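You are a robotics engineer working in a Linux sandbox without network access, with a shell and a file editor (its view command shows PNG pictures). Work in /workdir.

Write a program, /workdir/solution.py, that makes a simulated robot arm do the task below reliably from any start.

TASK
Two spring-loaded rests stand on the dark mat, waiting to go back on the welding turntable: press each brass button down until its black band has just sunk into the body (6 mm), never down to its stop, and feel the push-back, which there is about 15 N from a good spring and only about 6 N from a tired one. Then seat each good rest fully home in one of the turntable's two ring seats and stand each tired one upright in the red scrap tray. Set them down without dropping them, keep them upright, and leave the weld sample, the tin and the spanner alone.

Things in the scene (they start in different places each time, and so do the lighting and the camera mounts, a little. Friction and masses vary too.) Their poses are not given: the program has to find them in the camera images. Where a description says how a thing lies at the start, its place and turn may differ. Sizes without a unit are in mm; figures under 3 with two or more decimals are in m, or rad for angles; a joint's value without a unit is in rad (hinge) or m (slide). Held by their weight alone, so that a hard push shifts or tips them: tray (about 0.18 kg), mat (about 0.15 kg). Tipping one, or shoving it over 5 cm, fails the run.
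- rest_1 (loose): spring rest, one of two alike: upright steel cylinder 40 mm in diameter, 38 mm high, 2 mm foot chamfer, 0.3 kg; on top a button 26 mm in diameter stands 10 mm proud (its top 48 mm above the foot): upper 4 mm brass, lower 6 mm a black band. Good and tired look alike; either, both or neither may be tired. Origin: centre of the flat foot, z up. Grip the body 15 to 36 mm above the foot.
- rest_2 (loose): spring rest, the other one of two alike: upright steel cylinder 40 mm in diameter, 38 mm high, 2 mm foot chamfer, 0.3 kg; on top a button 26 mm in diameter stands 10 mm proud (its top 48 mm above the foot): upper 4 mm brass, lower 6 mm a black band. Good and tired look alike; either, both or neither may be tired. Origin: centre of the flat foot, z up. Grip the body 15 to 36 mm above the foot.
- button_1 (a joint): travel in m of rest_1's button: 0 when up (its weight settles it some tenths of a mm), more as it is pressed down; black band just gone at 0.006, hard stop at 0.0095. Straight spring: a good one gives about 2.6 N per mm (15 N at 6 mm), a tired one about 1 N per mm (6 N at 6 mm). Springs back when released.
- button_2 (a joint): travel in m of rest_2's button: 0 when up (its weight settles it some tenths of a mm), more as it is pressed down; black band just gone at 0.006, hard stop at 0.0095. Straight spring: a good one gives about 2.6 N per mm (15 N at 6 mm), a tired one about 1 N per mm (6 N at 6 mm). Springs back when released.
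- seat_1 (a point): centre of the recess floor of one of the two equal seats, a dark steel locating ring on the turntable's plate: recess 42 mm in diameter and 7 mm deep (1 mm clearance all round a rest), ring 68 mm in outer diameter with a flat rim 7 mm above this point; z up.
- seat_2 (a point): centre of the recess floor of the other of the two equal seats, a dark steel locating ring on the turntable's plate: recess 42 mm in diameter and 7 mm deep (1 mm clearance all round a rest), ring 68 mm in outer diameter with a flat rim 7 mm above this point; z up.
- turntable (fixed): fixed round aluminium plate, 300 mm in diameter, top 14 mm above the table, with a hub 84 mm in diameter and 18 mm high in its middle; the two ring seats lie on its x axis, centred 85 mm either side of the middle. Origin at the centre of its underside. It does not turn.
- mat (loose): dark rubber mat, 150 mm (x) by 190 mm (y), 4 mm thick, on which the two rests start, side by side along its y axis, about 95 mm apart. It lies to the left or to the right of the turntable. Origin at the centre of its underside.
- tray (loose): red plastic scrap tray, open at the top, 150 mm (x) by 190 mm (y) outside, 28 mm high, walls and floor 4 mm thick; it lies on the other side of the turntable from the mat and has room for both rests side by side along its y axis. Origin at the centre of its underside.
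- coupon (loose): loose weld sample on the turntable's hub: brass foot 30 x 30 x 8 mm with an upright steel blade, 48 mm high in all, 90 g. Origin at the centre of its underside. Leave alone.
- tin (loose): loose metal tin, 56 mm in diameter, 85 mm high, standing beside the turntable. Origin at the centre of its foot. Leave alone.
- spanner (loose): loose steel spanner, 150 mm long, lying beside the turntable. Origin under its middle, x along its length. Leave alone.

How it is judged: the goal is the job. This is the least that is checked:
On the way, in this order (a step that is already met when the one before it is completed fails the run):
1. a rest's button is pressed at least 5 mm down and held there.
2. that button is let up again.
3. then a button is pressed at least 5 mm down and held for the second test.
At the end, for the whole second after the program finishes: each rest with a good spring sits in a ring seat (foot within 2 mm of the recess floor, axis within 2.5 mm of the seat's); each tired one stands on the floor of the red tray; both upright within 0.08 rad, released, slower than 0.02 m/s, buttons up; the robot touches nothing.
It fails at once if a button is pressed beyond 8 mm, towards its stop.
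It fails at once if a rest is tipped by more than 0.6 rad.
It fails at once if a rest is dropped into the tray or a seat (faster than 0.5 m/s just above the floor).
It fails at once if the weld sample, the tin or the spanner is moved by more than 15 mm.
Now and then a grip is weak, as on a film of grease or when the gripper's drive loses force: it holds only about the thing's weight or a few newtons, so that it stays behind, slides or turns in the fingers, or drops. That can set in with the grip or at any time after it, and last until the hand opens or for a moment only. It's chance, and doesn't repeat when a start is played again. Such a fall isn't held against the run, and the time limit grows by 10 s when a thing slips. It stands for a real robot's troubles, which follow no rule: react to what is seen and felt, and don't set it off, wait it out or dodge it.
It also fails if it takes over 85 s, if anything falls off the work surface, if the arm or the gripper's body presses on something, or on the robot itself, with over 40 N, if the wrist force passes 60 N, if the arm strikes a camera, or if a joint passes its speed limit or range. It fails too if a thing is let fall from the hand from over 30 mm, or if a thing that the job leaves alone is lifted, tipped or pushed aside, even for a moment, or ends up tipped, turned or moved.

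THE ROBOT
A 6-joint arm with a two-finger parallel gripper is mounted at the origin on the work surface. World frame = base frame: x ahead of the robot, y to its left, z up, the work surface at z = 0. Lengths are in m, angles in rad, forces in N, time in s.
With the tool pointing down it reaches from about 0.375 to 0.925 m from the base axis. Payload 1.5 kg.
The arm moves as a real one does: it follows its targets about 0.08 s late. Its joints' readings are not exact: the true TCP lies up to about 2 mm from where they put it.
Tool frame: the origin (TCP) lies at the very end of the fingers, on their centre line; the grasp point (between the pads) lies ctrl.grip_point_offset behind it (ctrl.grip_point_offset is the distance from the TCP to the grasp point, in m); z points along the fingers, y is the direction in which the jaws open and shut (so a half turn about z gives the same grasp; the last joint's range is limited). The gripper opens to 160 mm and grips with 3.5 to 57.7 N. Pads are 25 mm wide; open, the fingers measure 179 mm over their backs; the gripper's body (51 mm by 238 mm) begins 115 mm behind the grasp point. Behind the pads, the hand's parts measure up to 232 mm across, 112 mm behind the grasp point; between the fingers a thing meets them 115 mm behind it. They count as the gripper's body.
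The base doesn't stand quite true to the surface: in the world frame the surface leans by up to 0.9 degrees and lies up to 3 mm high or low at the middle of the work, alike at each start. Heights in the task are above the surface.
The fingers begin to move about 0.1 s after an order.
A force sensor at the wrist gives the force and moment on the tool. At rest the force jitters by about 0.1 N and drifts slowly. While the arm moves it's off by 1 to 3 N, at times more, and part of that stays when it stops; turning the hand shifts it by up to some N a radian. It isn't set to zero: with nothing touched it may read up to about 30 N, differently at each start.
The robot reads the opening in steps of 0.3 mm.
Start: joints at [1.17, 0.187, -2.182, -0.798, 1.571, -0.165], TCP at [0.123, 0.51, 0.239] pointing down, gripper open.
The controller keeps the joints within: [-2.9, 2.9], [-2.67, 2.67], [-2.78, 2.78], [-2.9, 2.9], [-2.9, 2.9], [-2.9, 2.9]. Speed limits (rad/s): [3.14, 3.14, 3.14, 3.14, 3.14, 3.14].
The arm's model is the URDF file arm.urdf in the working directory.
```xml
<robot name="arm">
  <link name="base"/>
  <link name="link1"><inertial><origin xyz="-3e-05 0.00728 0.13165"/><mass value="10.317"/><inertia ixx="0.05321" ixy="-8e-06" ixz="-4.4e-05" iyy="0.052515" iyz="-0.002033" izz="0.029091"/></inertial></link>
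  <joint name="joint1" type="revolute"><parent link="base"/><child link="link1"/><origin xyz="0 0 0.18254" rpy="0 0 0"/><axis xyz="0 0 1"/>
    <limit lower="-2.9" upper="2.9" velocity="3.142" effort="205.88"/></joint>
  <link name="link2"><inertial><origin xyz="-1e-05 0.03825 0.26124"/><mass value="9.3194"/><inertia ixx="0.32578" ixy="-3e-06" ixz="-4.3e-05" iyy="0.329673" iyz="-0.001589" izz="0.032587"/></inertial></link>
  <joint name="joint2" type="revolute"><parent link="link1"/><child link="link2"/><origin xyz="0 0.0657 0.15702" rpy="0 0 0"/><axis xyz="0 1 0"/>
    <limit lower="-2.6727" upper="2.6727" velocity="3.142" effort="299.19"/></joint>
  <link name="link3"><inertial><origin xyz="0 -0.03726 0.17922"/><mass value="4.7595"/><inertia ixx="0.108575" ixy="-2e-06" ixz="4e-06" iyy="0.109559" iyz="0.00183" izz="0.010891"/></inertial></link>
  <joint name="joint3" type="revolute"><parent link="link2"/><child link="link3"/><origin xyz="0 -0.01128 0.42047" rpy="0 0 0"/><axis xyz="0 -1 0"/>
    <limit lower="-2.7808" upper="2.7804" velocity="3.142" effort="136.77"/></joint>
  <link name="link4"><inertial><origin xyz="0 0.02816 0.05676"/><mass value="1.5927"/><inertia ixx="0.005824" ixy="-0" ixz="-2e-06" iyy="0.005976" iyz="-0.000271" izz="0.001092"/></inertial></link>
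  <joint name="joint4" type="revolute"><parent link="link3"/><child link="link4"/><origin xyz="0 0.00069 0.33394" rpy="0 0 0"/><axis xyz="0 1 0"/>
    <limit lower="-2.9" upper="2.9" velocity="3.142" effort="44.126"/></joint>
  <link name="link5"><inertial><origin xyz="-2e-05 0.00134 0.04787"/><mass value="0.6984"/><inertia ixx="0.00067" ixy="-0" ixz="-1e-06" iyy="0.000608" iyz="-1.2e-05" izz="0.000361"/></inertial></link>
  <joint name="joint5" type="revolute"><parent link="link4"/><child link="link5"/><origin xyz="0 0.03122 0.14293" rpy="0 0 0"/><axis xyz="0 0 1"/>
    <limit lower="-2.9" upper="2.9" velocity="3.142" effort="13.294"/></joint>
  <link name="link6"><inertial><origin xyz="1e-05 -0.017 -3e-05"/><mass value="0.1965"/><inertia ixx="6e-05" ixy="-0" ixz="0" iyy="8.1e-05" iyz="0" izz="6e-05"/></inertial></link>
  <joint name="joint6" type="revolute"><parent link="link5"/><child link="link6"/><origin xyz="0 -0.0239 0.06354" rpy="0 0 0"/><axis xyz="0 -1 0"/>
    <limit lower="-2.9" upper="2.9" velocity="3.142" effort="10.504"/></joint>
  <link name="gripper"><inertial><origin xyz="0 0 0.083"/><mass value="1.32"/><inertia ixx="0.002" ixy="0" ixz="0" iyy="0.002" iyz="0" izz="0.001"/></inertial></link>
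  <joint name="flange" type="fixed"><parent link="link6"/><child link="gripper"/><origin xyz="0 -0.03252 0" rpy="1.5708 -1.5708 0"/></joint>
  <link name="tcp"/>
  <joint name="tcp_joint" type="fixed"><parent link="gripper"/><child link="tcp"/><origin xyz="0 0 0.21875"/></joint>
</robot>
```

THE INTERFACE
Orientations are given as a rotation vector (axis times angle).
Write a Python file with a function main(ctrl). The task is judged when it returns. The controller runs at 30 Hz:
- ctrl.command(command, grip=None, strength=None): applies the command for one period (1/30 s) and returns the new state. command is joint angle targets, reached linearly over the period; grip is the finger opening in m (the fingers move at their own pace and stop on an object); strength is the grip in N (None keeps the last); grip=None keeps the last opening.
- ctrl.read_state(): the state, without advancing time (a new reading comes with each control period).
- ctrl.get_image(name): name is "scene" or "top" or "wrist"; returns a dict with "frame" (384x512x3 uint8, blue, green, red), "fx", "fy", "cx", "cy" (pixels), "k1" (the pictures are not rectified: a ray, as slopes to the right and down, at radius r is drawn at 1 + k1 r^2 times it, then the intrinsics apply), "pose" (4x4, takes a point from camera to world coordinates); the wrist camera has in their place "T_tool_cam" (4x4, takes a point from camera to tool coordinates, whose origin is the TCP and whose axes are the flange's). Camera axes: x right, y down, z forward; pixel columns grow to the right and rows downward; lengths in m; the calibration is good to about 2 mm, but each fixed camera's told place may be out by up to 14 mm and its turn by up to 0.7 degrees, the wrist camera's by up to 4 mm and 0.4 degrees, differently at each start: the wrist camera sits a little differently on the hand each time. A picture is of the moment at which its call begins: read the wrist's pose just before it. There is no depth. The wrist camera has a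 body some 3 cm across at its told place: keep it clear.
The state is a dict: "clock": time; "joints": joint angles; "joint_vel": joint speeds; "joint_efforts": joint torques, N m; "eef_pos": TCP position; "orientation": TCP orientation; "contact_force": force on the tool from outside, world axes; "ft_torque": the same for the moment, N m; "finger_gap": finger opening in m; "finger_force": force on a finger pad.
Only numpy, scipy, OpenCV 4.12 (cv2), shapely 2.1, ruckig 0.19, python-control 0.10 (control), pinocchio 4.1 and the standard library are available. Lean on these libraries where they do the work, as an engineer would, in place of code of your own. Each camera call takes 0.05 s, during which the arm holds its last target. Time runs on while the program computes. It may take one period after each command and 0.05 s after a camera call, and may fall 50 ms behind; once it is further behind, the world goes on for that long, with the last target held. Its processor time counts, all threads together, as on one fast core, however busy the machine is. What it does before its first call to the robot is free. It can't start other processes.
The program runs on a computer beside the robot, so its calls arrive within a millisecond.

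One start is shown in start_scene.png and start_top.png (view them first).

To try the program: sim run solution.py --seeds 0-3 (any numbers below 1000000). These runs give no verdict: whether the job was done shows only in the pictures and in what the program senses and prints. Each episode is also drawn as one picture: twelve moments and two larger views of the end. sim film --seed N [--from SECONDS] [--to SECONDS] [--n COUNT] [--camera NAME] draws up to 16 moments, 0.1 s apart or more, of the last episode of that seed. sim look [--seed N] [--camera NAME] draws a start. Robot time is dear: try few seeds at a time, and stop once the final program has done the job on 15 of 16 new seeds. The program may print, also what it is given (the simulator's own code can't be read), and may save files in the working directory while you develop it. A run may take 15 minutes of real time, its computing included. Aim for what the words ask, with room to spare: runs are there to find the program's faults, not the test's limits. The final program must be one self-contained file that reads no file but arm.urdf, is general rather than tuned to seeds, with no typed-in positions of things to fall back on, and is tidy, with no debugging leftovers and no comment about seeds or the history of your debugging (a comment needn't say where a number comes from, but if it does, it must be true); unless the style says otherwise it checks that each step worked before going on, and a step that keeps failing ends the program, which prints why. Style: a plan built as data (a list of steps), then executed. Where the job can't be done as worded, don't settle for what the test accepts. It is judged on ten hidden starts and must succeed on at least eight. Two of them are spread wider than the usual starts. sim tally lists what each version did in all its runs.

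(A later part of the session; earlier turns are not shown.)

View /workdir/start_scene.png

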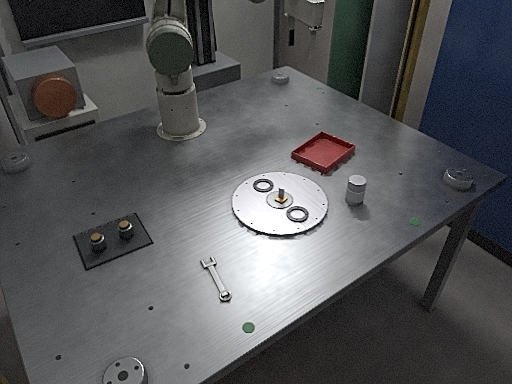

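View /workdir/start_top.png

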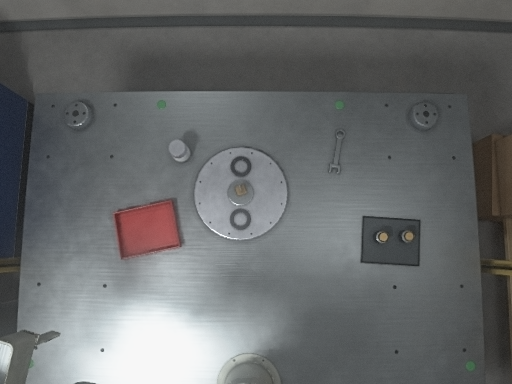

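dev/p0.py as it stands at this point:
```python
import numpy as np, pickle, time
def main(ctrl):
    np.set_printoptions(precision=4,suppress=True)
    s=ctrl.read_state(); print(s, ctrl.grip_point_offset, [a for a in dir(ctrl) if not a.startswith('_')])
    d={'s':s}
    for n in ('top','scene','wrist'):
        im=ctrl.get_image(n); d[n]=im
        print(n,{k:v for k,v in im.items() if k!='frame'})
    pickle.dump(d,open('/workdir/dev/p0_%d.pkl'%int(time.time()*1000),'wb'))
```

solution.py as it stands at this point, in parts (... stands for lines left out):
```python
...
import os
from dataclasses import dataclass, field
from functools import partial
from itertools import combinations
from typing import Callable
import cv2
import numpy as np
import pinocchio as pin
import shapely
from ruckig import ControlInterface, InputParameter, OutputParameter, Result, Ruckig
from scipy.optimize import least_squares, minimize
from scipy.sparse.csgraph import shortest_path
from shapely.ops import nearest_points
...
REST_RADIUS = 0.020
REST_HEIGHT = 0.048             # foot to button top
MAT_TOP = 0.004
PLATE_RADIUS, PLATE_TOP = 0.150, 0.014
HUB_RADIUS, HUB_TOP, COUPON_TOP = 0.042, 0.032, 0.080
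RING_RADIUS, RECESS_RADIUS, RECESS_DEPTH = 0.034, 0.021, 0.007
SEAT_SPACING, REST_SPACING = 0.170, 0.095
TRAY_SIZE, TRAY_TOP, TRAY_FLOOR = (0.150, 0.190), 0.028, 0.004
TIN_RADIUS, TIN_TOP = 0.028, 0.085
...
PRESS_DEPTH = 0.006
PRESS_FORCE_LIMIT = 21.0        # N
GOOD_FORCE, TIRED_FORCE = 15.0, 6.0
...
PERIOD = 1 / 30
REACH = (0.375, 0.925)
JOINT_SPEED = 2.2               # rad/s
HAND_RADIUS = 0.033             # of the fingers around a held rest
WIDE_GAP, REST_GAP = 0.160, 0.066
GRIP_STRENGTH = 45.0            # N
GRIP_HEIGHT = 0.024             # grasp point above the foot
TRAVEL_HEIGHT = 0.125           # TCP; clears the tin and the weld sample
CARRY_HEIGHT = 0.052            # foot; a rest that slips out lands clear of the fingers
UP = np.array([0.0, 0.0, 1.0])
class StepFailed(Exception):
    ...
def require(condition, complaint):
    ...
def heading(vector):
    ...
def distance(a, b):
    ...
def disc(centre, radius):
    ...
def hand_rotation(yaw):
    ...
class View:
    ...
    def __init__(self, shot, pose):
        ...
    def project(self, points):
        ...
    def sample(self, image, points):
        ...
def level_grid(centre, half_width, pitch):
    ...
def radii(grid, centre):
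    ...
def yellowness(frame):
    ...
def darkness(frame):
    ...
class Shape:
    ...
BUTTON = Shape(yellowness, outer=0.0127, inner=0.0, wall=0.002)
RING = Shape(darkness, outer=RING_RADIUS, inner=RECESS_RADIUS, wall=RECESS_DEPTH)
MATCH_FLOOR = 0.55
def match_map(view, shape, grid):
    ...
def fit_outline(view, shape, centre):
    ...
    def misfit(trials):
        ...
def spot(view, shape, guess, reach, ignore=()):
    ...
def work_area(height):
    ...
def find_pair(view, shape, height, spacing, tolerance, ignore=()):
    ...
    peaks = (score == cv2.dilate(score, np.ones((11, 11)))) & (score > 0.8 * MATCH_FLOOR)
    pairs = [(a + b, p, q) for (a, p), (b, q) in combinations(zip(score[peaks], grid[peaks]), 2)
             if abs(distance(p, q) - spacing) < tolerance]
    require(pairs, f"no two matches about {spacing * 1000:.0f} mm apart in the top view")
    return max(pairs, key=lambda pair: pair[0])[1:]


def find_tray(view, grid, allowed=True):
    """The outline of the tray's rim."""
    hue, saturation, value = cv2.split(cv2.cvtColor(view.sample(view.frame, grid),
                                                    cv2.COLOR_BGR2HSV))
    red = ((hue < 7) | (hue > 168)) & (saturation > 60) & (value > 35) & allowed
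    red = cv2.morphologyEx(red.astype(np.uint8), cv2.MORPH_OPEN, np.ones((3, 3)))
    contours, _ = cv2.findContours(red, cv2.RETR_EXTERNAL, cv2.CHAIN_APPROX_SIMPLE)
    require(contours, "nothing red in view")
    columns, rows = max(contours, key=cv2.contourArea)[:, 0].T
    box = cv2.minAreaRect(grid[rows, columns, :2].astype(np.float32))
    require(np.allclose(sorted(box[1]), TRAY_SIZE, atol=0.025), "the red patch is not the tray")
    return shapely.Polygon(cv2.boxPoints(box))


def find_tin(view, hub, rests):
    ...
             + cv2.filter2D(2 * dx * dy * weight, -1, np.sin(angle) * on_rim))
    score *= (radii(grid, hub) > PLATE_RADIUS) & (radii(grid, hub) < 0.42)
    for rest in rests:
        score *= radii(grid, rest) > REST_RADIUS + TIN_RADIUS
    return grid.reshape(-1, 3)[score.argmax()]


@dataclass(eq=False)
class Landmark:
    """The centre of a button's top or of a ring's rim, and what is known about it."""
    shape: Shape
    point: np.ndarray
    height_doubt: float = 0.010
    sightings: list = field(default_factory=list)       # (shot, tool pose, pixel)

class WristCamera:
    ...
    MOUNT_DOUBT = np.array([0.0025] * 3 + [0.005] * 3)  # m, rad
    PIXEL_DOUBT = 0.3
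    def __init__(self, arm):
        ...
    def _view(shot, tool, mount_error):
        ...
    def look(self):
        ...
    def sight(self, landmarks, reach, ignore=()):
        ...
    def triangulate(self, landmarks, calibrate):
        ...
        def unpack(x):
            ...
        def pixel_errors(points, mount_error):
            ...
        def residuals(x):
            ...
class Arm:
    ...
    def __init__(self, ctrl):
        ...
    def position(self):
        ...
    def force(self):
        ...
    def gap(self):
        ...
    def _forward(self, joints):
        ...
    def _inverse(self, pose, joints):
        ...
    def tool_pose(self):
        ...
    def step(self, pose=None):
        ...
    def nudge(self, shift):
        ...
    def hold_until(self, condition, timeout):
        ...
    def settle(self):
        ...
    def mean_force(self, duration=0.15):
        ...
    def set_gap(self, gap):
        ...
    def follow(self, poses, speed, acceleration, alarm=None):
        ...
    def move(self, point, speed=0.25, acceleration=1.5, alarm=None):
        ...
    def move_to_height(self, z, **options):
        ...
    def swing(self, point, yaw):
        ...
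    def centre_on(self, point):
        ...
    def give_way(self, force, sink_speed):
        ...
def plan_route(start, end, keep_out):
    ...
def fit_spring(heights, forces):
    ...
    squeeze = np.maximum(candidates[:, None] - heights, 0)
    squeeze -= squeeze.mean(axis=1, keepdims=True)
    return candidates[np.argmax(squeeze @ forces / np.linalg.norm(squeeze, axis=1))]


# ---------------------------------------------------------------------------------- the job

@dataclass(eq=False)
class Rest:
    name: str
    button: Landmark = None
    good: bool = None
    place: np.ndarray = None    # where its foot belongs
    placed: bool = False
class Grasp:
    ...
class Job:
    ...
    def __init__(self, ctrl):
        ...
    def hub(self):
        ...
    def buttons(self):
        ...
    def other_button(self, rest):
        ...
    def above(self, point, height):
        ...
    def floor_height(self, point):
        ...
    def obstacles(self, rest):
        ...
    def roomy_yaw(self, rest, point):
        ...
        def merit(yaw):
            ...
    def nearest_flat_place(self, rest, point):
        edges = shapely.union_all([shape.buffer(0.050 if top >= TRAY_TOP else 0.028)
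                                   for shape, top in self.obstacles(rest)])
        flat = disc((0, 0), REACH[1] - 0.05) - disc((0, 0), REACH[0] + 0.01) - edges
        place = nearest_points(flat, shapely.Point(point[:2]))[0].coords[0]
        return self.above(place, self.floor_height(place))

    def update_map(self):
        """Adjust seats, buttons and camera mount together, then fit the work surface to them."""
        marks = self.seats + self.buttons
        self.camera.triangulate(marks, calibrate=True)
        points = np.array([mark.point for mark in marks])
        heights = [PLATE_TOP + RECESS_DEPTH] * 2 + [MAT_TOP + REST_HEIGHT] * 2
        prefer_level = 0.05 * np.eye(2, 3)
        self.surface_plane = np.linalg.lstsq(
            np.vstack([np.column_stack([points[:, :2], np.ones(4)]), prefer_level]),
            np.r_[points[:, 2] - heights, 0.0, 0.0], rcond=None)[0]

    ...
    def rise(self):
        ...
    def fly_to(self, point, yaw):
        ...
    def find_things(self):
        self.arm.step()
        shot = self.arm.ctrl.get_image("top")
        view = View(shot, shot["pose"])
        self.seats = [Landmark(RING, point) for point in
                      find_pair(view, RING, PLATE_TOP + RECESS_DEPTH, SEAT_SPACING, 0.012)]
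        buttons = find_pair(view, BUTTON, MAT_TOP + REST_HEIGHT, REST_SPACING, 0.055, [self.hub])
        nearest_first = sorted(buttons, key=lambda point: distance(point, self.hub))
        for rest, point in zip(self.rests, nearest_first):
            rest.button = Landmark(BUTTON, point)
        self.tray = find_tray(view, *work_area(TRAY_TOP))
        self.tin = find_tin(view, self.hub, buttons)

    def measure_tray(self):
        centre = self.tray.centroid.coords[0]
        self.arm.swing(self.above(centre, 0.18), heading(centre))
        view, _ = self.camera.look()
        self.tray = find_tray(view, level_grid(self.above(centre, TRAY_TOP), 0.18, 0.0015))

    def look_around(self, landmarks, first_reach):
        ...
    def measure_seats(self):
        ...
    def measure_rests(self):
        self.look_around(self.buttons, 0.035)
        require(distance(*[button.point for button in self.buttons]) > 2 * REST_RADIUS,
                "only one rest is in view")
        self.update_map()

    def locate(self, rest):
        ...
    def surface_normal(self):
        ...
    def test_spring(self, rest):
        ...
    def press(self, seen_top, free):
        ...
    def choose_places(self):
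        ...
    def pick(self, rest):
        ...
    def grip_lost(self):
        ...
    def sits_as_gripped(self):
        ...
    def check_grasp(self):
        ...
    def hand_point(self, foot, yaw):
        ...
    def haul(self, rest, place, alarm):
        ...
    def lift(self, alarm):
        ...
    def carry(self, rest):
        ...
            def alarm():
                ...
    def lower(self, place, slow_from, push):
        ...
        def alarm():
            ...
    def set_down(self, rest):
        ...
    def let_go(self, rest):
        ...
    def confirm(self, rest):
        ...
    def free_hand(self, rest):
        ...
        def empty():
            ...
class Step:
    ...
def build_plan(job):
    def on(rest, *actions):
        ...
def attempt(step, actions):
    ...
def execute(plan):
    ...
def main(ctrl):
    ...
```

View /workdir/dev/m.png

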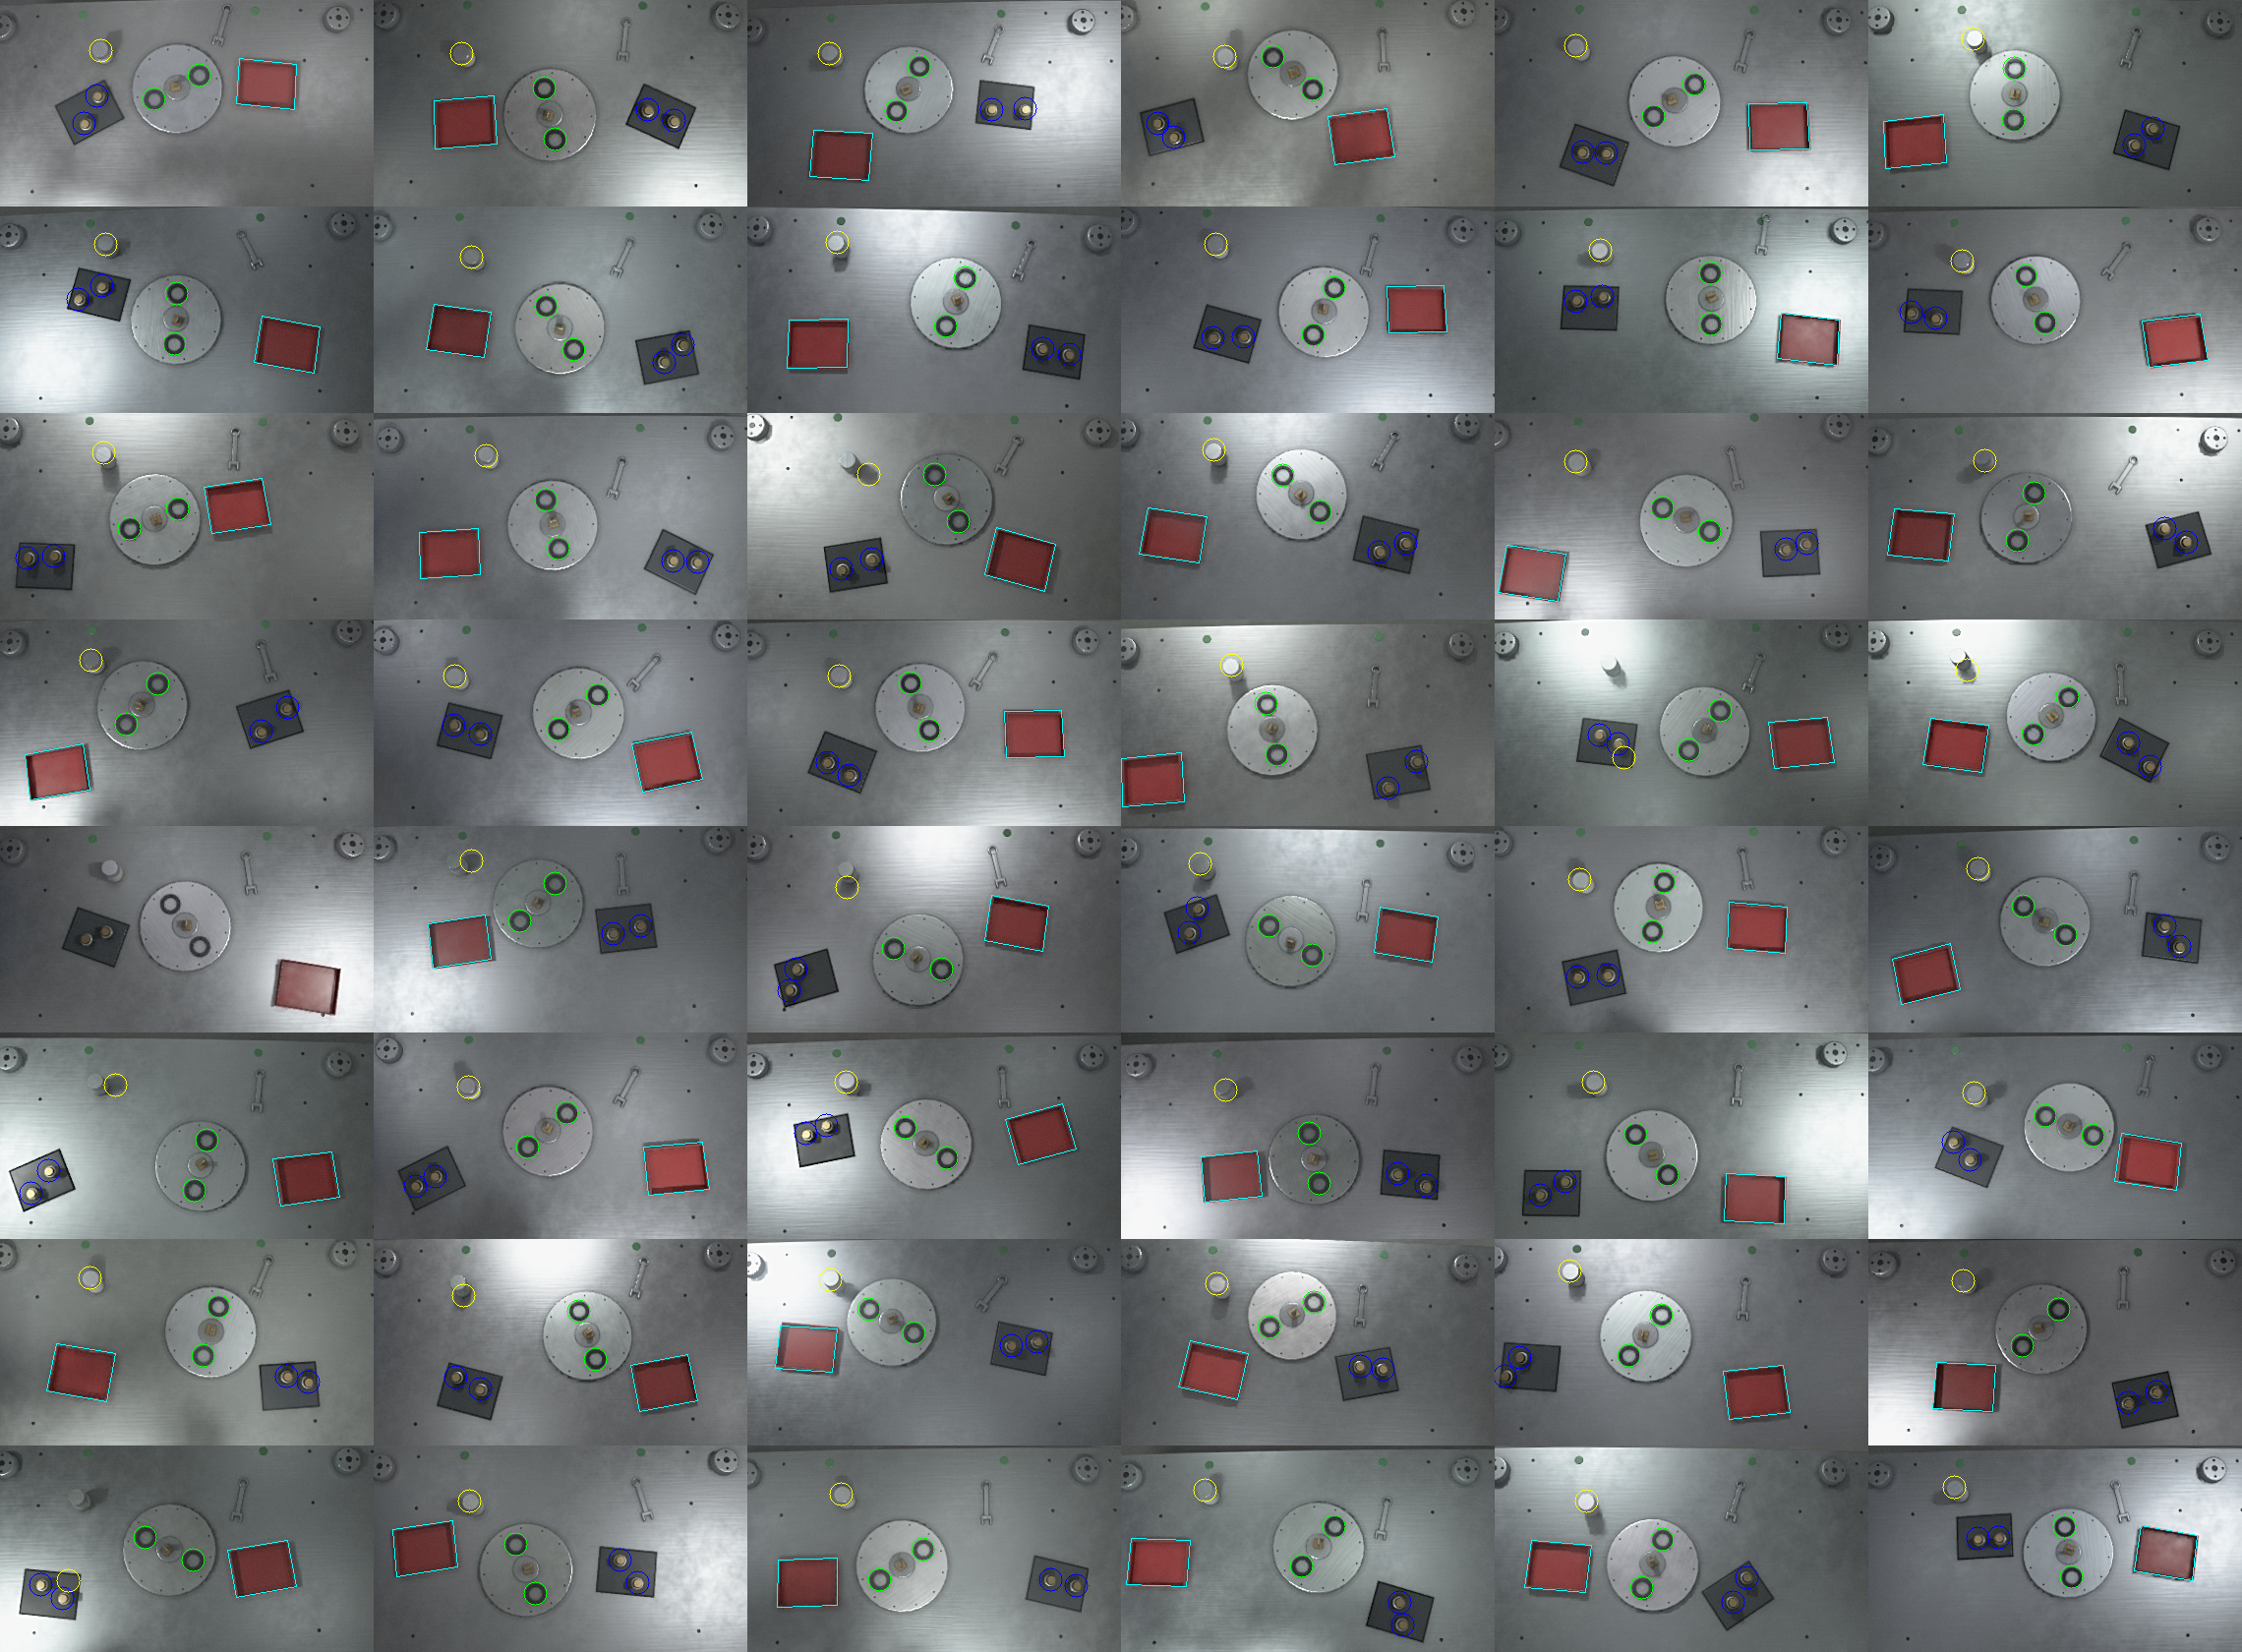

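```bash
cd /workdir; rm dev/p0_*.pkl; cat > dev/p0.py <<'E'
import pickle,glob
def main(ctrl):
    d={n:ctrl.get_image(n) for n in ('top','scene')}
    import time; pickle.dump(d,open('/workdir/dev/p0_%d.pkl'%int(time.time()*1000),'wb'))
E
for s in 114 122-126 130 133 137 138 142 117; do sim run dev/p0.py --seeds $s >/dev/null; done
python - <<'E'
import re
s=open('solution.py').read()
a=s.index('def find_tray'); b=s.index('@dataclass(eq=False)\nclass Landmark')
s=s[:a]+'''def find_tray(view, grid, tolerance, allowed=True):
    """The outline of the tray's rim; glare may wash its red out to a pale pink."""
    blue, green, red = cv2.split(view.sample(view.frame, grid).astype(np.float32))
    redness = red - np.maximum(green, blue)
    mask = (redness > 14) & (redness > 1.5 * (green - blue)) & allowed
    contours, _ = cv2.findContours(mask.astype(np.uint8), cv2.RETR_EXTERNAL,
                                   cv2.CHAIN_APPROX_SIMPLE)
    require(contours, "nothing red in view")
    columns, rows = max(contours, key=cv2.contourArea)[:, 0].T
    box = cv2.minAreaRect(grid[rows, columns, :2].astype(np.float32))
    require(np.allclose(sorted(box[1]), TRAY_SIZE, atol=tolerance), "the red patch is not the tray")
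    return shapely.Polygon(cv2.boxPoints(box))


def circle_map(view, grid, radius):
    """How well the picture's edges follow a circle about each grid point, up to 1."""
    pitch = grid[0, 1, 0] - grid[0, 0, 0]
    dy, dx = np.gradient(cv2.GaussianBlur(view.sample(darkness(view.frame), grid), (0, 0), 1.0))
    weight = 1 / (dx ** 2 + dy ** 2 + 0.03 ** 2)
    offsets = level_grid(np.zeros(3), radius + 2 * pitch, pitch)
    on_rim = abs(radii(offsets, (0, 0)) - radius) < pitch
    # Edge directions are compared at twice their angle, so that their sign does not matter.
    angle = 2 * np.arctan2(offsets[..., 1], offsets[..., 0])
    return (cv2.filter2D((dx ** 2 - dy ** 2) * weight, -1, np.cos(angle) * on_rim)
            + cv2.filter2D(2 * dx * dy * weight, -1, np.sin(angle) * on_rim)) / on_rim.sum()


def find_tin(top, scene, hub, rests):
    """A circle like the tin's lid that both fixed cameras see at its height, unlike a shadow."""
    grid = level_grid(np.array([*hub[:2], TIN_TOP]), 0.50, 0.002)
    leeway = cv2.getStructuringElement(cv2.MORPH_ELLIPSE, (31, 31))
    score = circle_map(top, grid, TIN_RADIUS) + cv2.dilate(circle_map(scene, grid, TIN_RADIUS), leeway)
    score *= (radii(grid, hub) > PLATE_RADIUS) & (radii(grid, hub) < 0.47)
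    for rest in rests:
        score *= radii(grid, rest) > REST_RADIUS + TIN_RADIUS + 0.02
    return grid.reshape(-1, 3)[score.argmax()]


'''+s[b:]
s=s.replace('''        shot = self.arm.ctrl.get_image("top")
        view = View(shot, shot["pose"])
''','''        top, scene = [View(shot, shot["pose"])
                      for shot in map(self.arm.ctrl.get_image, ("top", "scene"))]
''').replace("find_pair(view, RING, PLATE","find_pair(top, RING, PLATE").replace("find_pair(view, BUTTON, MAT","find_pair(top, BUTTON, MAT")
s=s.replace('''        self.tray = find_tray(view, *work_area(TRAY_TOP))
        self.tin = find_tin(view, self.hub, buttons)''','''        grid, reachable = work_area(TRAY_TOP)
        self.tray = find_tray(top, grid, 0.07, reachable)
        self.tin = find_tin(top, scene, self.hub, buttons)''').replace("0.18, 0.0015))","0.18, 0.0015), 0.025)")
open('solution.py','w').write(s)
E
cat > dev/coarse2.py <<'E'
import sys,glob,pickle,time; sys.path.insert(0,'.')
from solution import *
T=[]
for f in sorted(glob.glob('dev/p0_*.pkl')):
    d=pickle.load(open(f,'rb')); v,w=[View(d[n],d[n]['pose']) for n in('top','scene')]; t=time.process_time()
    S=find_pair(v,RING,.021,.17,.012); hub=np.mean(S,0); B=find_pair(v,BUTTON,.052,.095,.055,[hub]); g,r=work_area(.028);tr=find_tray(v,g,.07,r); tin=find_tin(v,w,hub,B)
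    print(time.process_time()-t,tin,tr.area)
    for u in (v,w):
        im=u.frame.copy()
        for p,c in [(tin,(0,255,255))]: cv2.circle(im,tuple(int(x) for x in u.project(p)),12,c,1)
        cv2.polylines(im,[np.int32(u.project(np.c_[np.array(tr.exterior.coords),[.028]*5]))],1,(255,255,0))
        T.append(im[90:300,70:450])
cv2.imwrite('dev/m.png',np.vstack([np.hstack(T[i:i+4]) for i in range(0,24,4)]))
E
python dev/coarse2.py
```

View /workdir/dev/m.png

```text
0.22225146000000007 [0.6785 0.2695 0.085 ] 0.03141530329616771
0.20514651100000014 [0.745 0.192 0.085] 0.031846641323387104
0.23590034599999998 [ 0.73  -0.133  0.085] 0.032008732125516914
0.23332136700000006 [0.77   0.3005 0.085 ] 0.029378752014345366
0.22201048600000028 [0.795 0.209 0.085] 0.03038177601522385
0.229816515 [0.748  0.2425 0.085 ] 0.03142097735771188
0.23903618199999999 [0.757 0.257 0.085] 0.03135760254061282
0.24778281599999996 [0.7505 0.246  0.085 ] 0.029782723826778046
0.21668353000000007 [0.7455 0.3045 0.085 ] 0.030624238129383308
0.21444602000000001 [0.776  0.2725 0.085 ] 0.029438484248423435
0.22609477899999986 [0.7075 0.3035 0.085 ] 0.030679120602004506
0.2241104840000001 [0.7385 0.0015 0.085 ] 0.031309558501533274
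```

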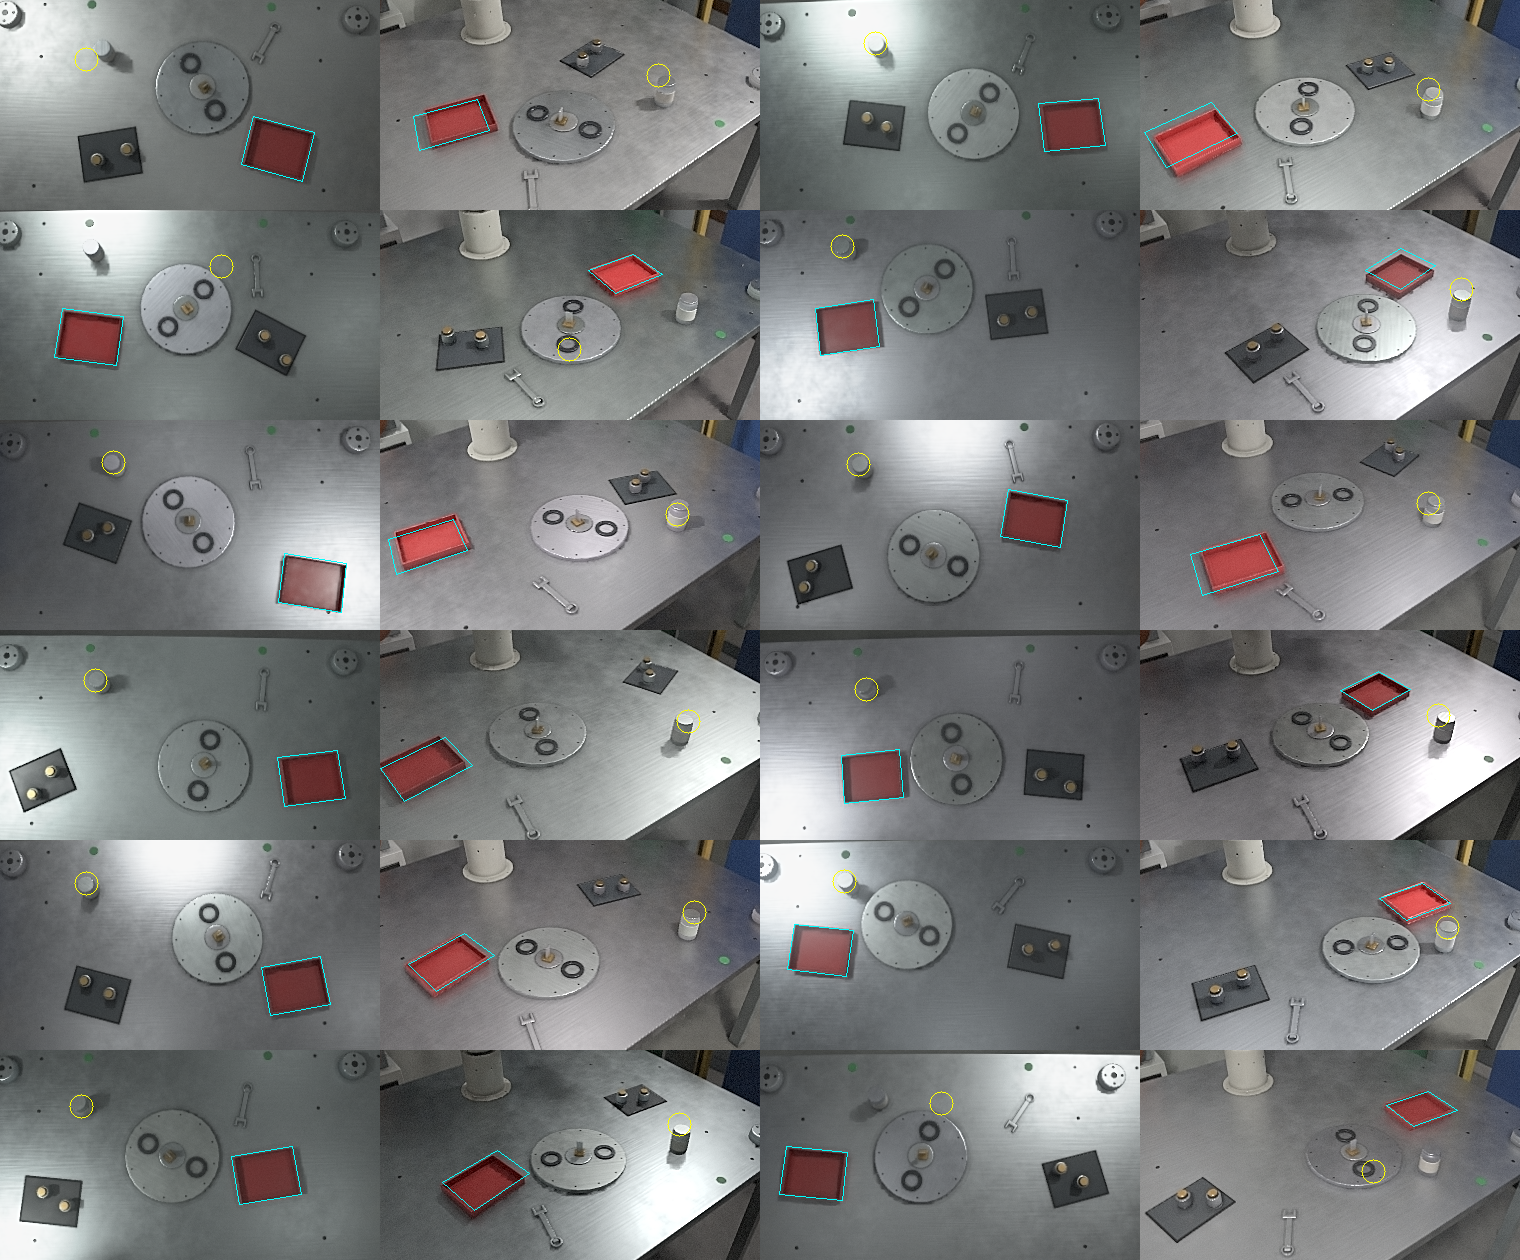

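```bash
cd /workdir; python - <<'E'
s=open('solution.py').read()
s=s.replace('''    score = circle_map(top, grid, TIN_RADIUS) + cv2.dilate(circle_map(scene, grid, TIN_RADIUS), leeway)
''','''    from_above, from_aside = [np.clip(circle_map(view, grid, TIN_RADIUS), 0, None)
                              for view in (top, scene)]
    score = from_above * np.minimum(cv2.dilate(from_aside, leeway), 0.3)
''')
open('solution.py','w').write(s)
E
python dev/coarse2.py
cat > dev/wrap.py <<'E'

# ---- dev instrumentation
import pickle as _pk, time as _tm
_LOG=[];_IM=[];_EV=[]
class _C:
    def __init__(s,c): s.c=c; s.grip_point_offset=c.grip_point_offset
    def read_state(s): return s.c.read_state()
    def command(s,q,grip=None,strength=None):
        grip,strength=_inject(s,grip,strength)
        r=s.c.command(q,grip=grip,strength=strength); _LOG.append((r,s.job.arm.goal.copy(),_EV[-1][1] if _EV else '')); return r
    def get_image(s,n):
        st=s.c.read_state(); r=s.c.get_image(n); _IM.append((n,r,st,_EV[-1][1])); return r
def _inject(c,g,s): return g,s
_print=print
def main(ctrl):
    np.set_printoptions(precision=1,suppress=True,linewidth=150)
    global print
    print=lambda *a:_print('%5.1f'%ctrl.read_state()['clock'],*a)
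    c=_C(ctrl)
    def wrap(n):
        f=getattr(Job,n)
        def g(self,*a,**k):
            _EV.append((ctrl.read_state()['clock'],n)); r=f(self,*a,**k)
            if n=='update_map' and all(b.height_doubt<.001 for b in self.buttons): print('mount',self.camera.mount_error*1e3,'plane',self.surface_plane*1e3,'seat d %.1f'%(1e3*distance(*[x.point for x in self.seats])),[len(m.sightings) for m in self.seats+self.buttons])
            if n=='pick': print('held foot',self.grasp.foot*1e3)
            if n=='lower': print('lower -> %.1f'%(r*1e3),'xy',(self.arm.position-self.hand_point(a[0],self.arm.goal[3]))[:2]*1e3 if 1 else '')
            if n=='haul' and not r: print('haul alarm')
            if n=='locate': print('foot err',(a[0].button.point-REST_HEIGHT*self.surface_normal()-a[0].place)*1e3,a[0].placed)
            return r
        setattr(Job,n,g)
    for n in 'find_things measure_tray measure_seats measure_rests update_map test_spring press pick carry haul lower let_go locate free_hand'.split(): wrap(n)
    sp=spot; shifts=[]
    def sits(self):
        view,tool=self.camera.look(); e=tool[:3,:3]@self.grasp.button+tool[:3,3]; seen=sp(view,BUTTON,e,.008)
        shifts.append(None if seen is None else round(1e3*float(distance(seen,e)),1)); return seen is not None and distance(seen,e)<.0012
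    Job.sits_as_gripped=sits
    job=Job(c); c.job=job
    try: execute(build_plan(job))
    finally:
        print('in-hand shifts',shifts)
        _pk.dump(dict(log=_LOG,im=_IM,ev=_EV),open('/workdir/dev/run_%d.pkl'%int(_tm.time()*1000),'wb'))
E
cat solution.py dev/wrap.py > dev_run.py; sim run dev_run.py --seeds 0-1
```

View /workdir/dev/m.png

```text
0.269166738 [0.6705 0.1575 0.085 ] 0.03141530329616771
0.23607948599999995 [0.745 0.192 0.085] 0.031846641323387104
0.19653026699999998 [0.794 0.287 0.085] 0.032008732125516914
0.20554104500000014 [0.772  0.2445 0.085 ] 0.029378752014345366
0.2424093759999999 [0.797 0.213 0.085] 0.03038177601522385
0.22430445200000015 [0.752  0.2365 0.085 ] 0.03142097735771188
0.23153949099999993 [0.757 0.257 0.085] 0.03135760254061282
0.21858499500000006 [0.7505 0.246  0.085 ] 0.029782723826778046
0.22478581900000005 [0.7455 0.3045 0.085 ] 0.030624238129383308
0.22621639699999996 [0.776  0.2725 0.085 ] 0.029438484248423435
0.20574275199999992 [0.7275 0.2435 0.085 ] 0.030679120602004506
0.22628649899999997 [0.7565 0.1975 0.085 ] 0.031309558501533274
seed 0: ran (29.82 s, 0.21 s of it while the program computed)
  peaks (forces smoothed over 0.04 s; joint_speed as a share of its limit): {'wrist_N': 15.74, 'joint_speed': 0.7}
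  printed:
     15.6 first rest: 6.1 N at 6.0 mm
     20.2 test the second rest: the button does not yield
     24.4 test the second rest: the button does not yield
     28.5 test the second rest: the button does not yield
     28.5 Stopped: could not test the second rest in 3 tries.
     28.5 in-hand shifts []
seed 1: ran (51.67 s, 0.18 s of it while the program computed)
  peaks (forces smoothed over 0.04 s; joint_speed as a share of its limit): {'wrist_N': 6.72, 'joint_speed': 0.7}
  printed:
     16.1 first rest: 5.7 N at 6.0 mm
     22.2 second rest: 6.0 N at 6.0 mm
     22.2 mount [ 3.6 -1.   0.2 -0.5  1.5 -0.4] plane [-3.6 -3.6  4.9] seat d 168.5 [3, 3, 3, 3]
     22.2 second rest: tired, for the tray
     22.2 first rest: tired, for the tray
     25.8 held foot [-0.1  0.  12.6]
     32.8 lower -> -1.7 xy [0.7 0.2]
     35.3 foot err [ 0.8  0.3 -2.3] True
     40.5 held foot [-0.1 -0.  12.6]
     47.8 lower -> -1.5 xy [0.8 0.6]
     50.4 foot err [ 1.   0.7 -1.1] True
     50.4 Done: both rests are tested and put away.
     50.4 in-hand shifts [0.1, 0.1, 0.3, 0.0, 0.1, 0.1]
seed 0 drawn, picture: /workdir/pics/film_17_0.png
seed 1 drawn, picture: /workdir/pics/film_17_1.png
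2 run
```

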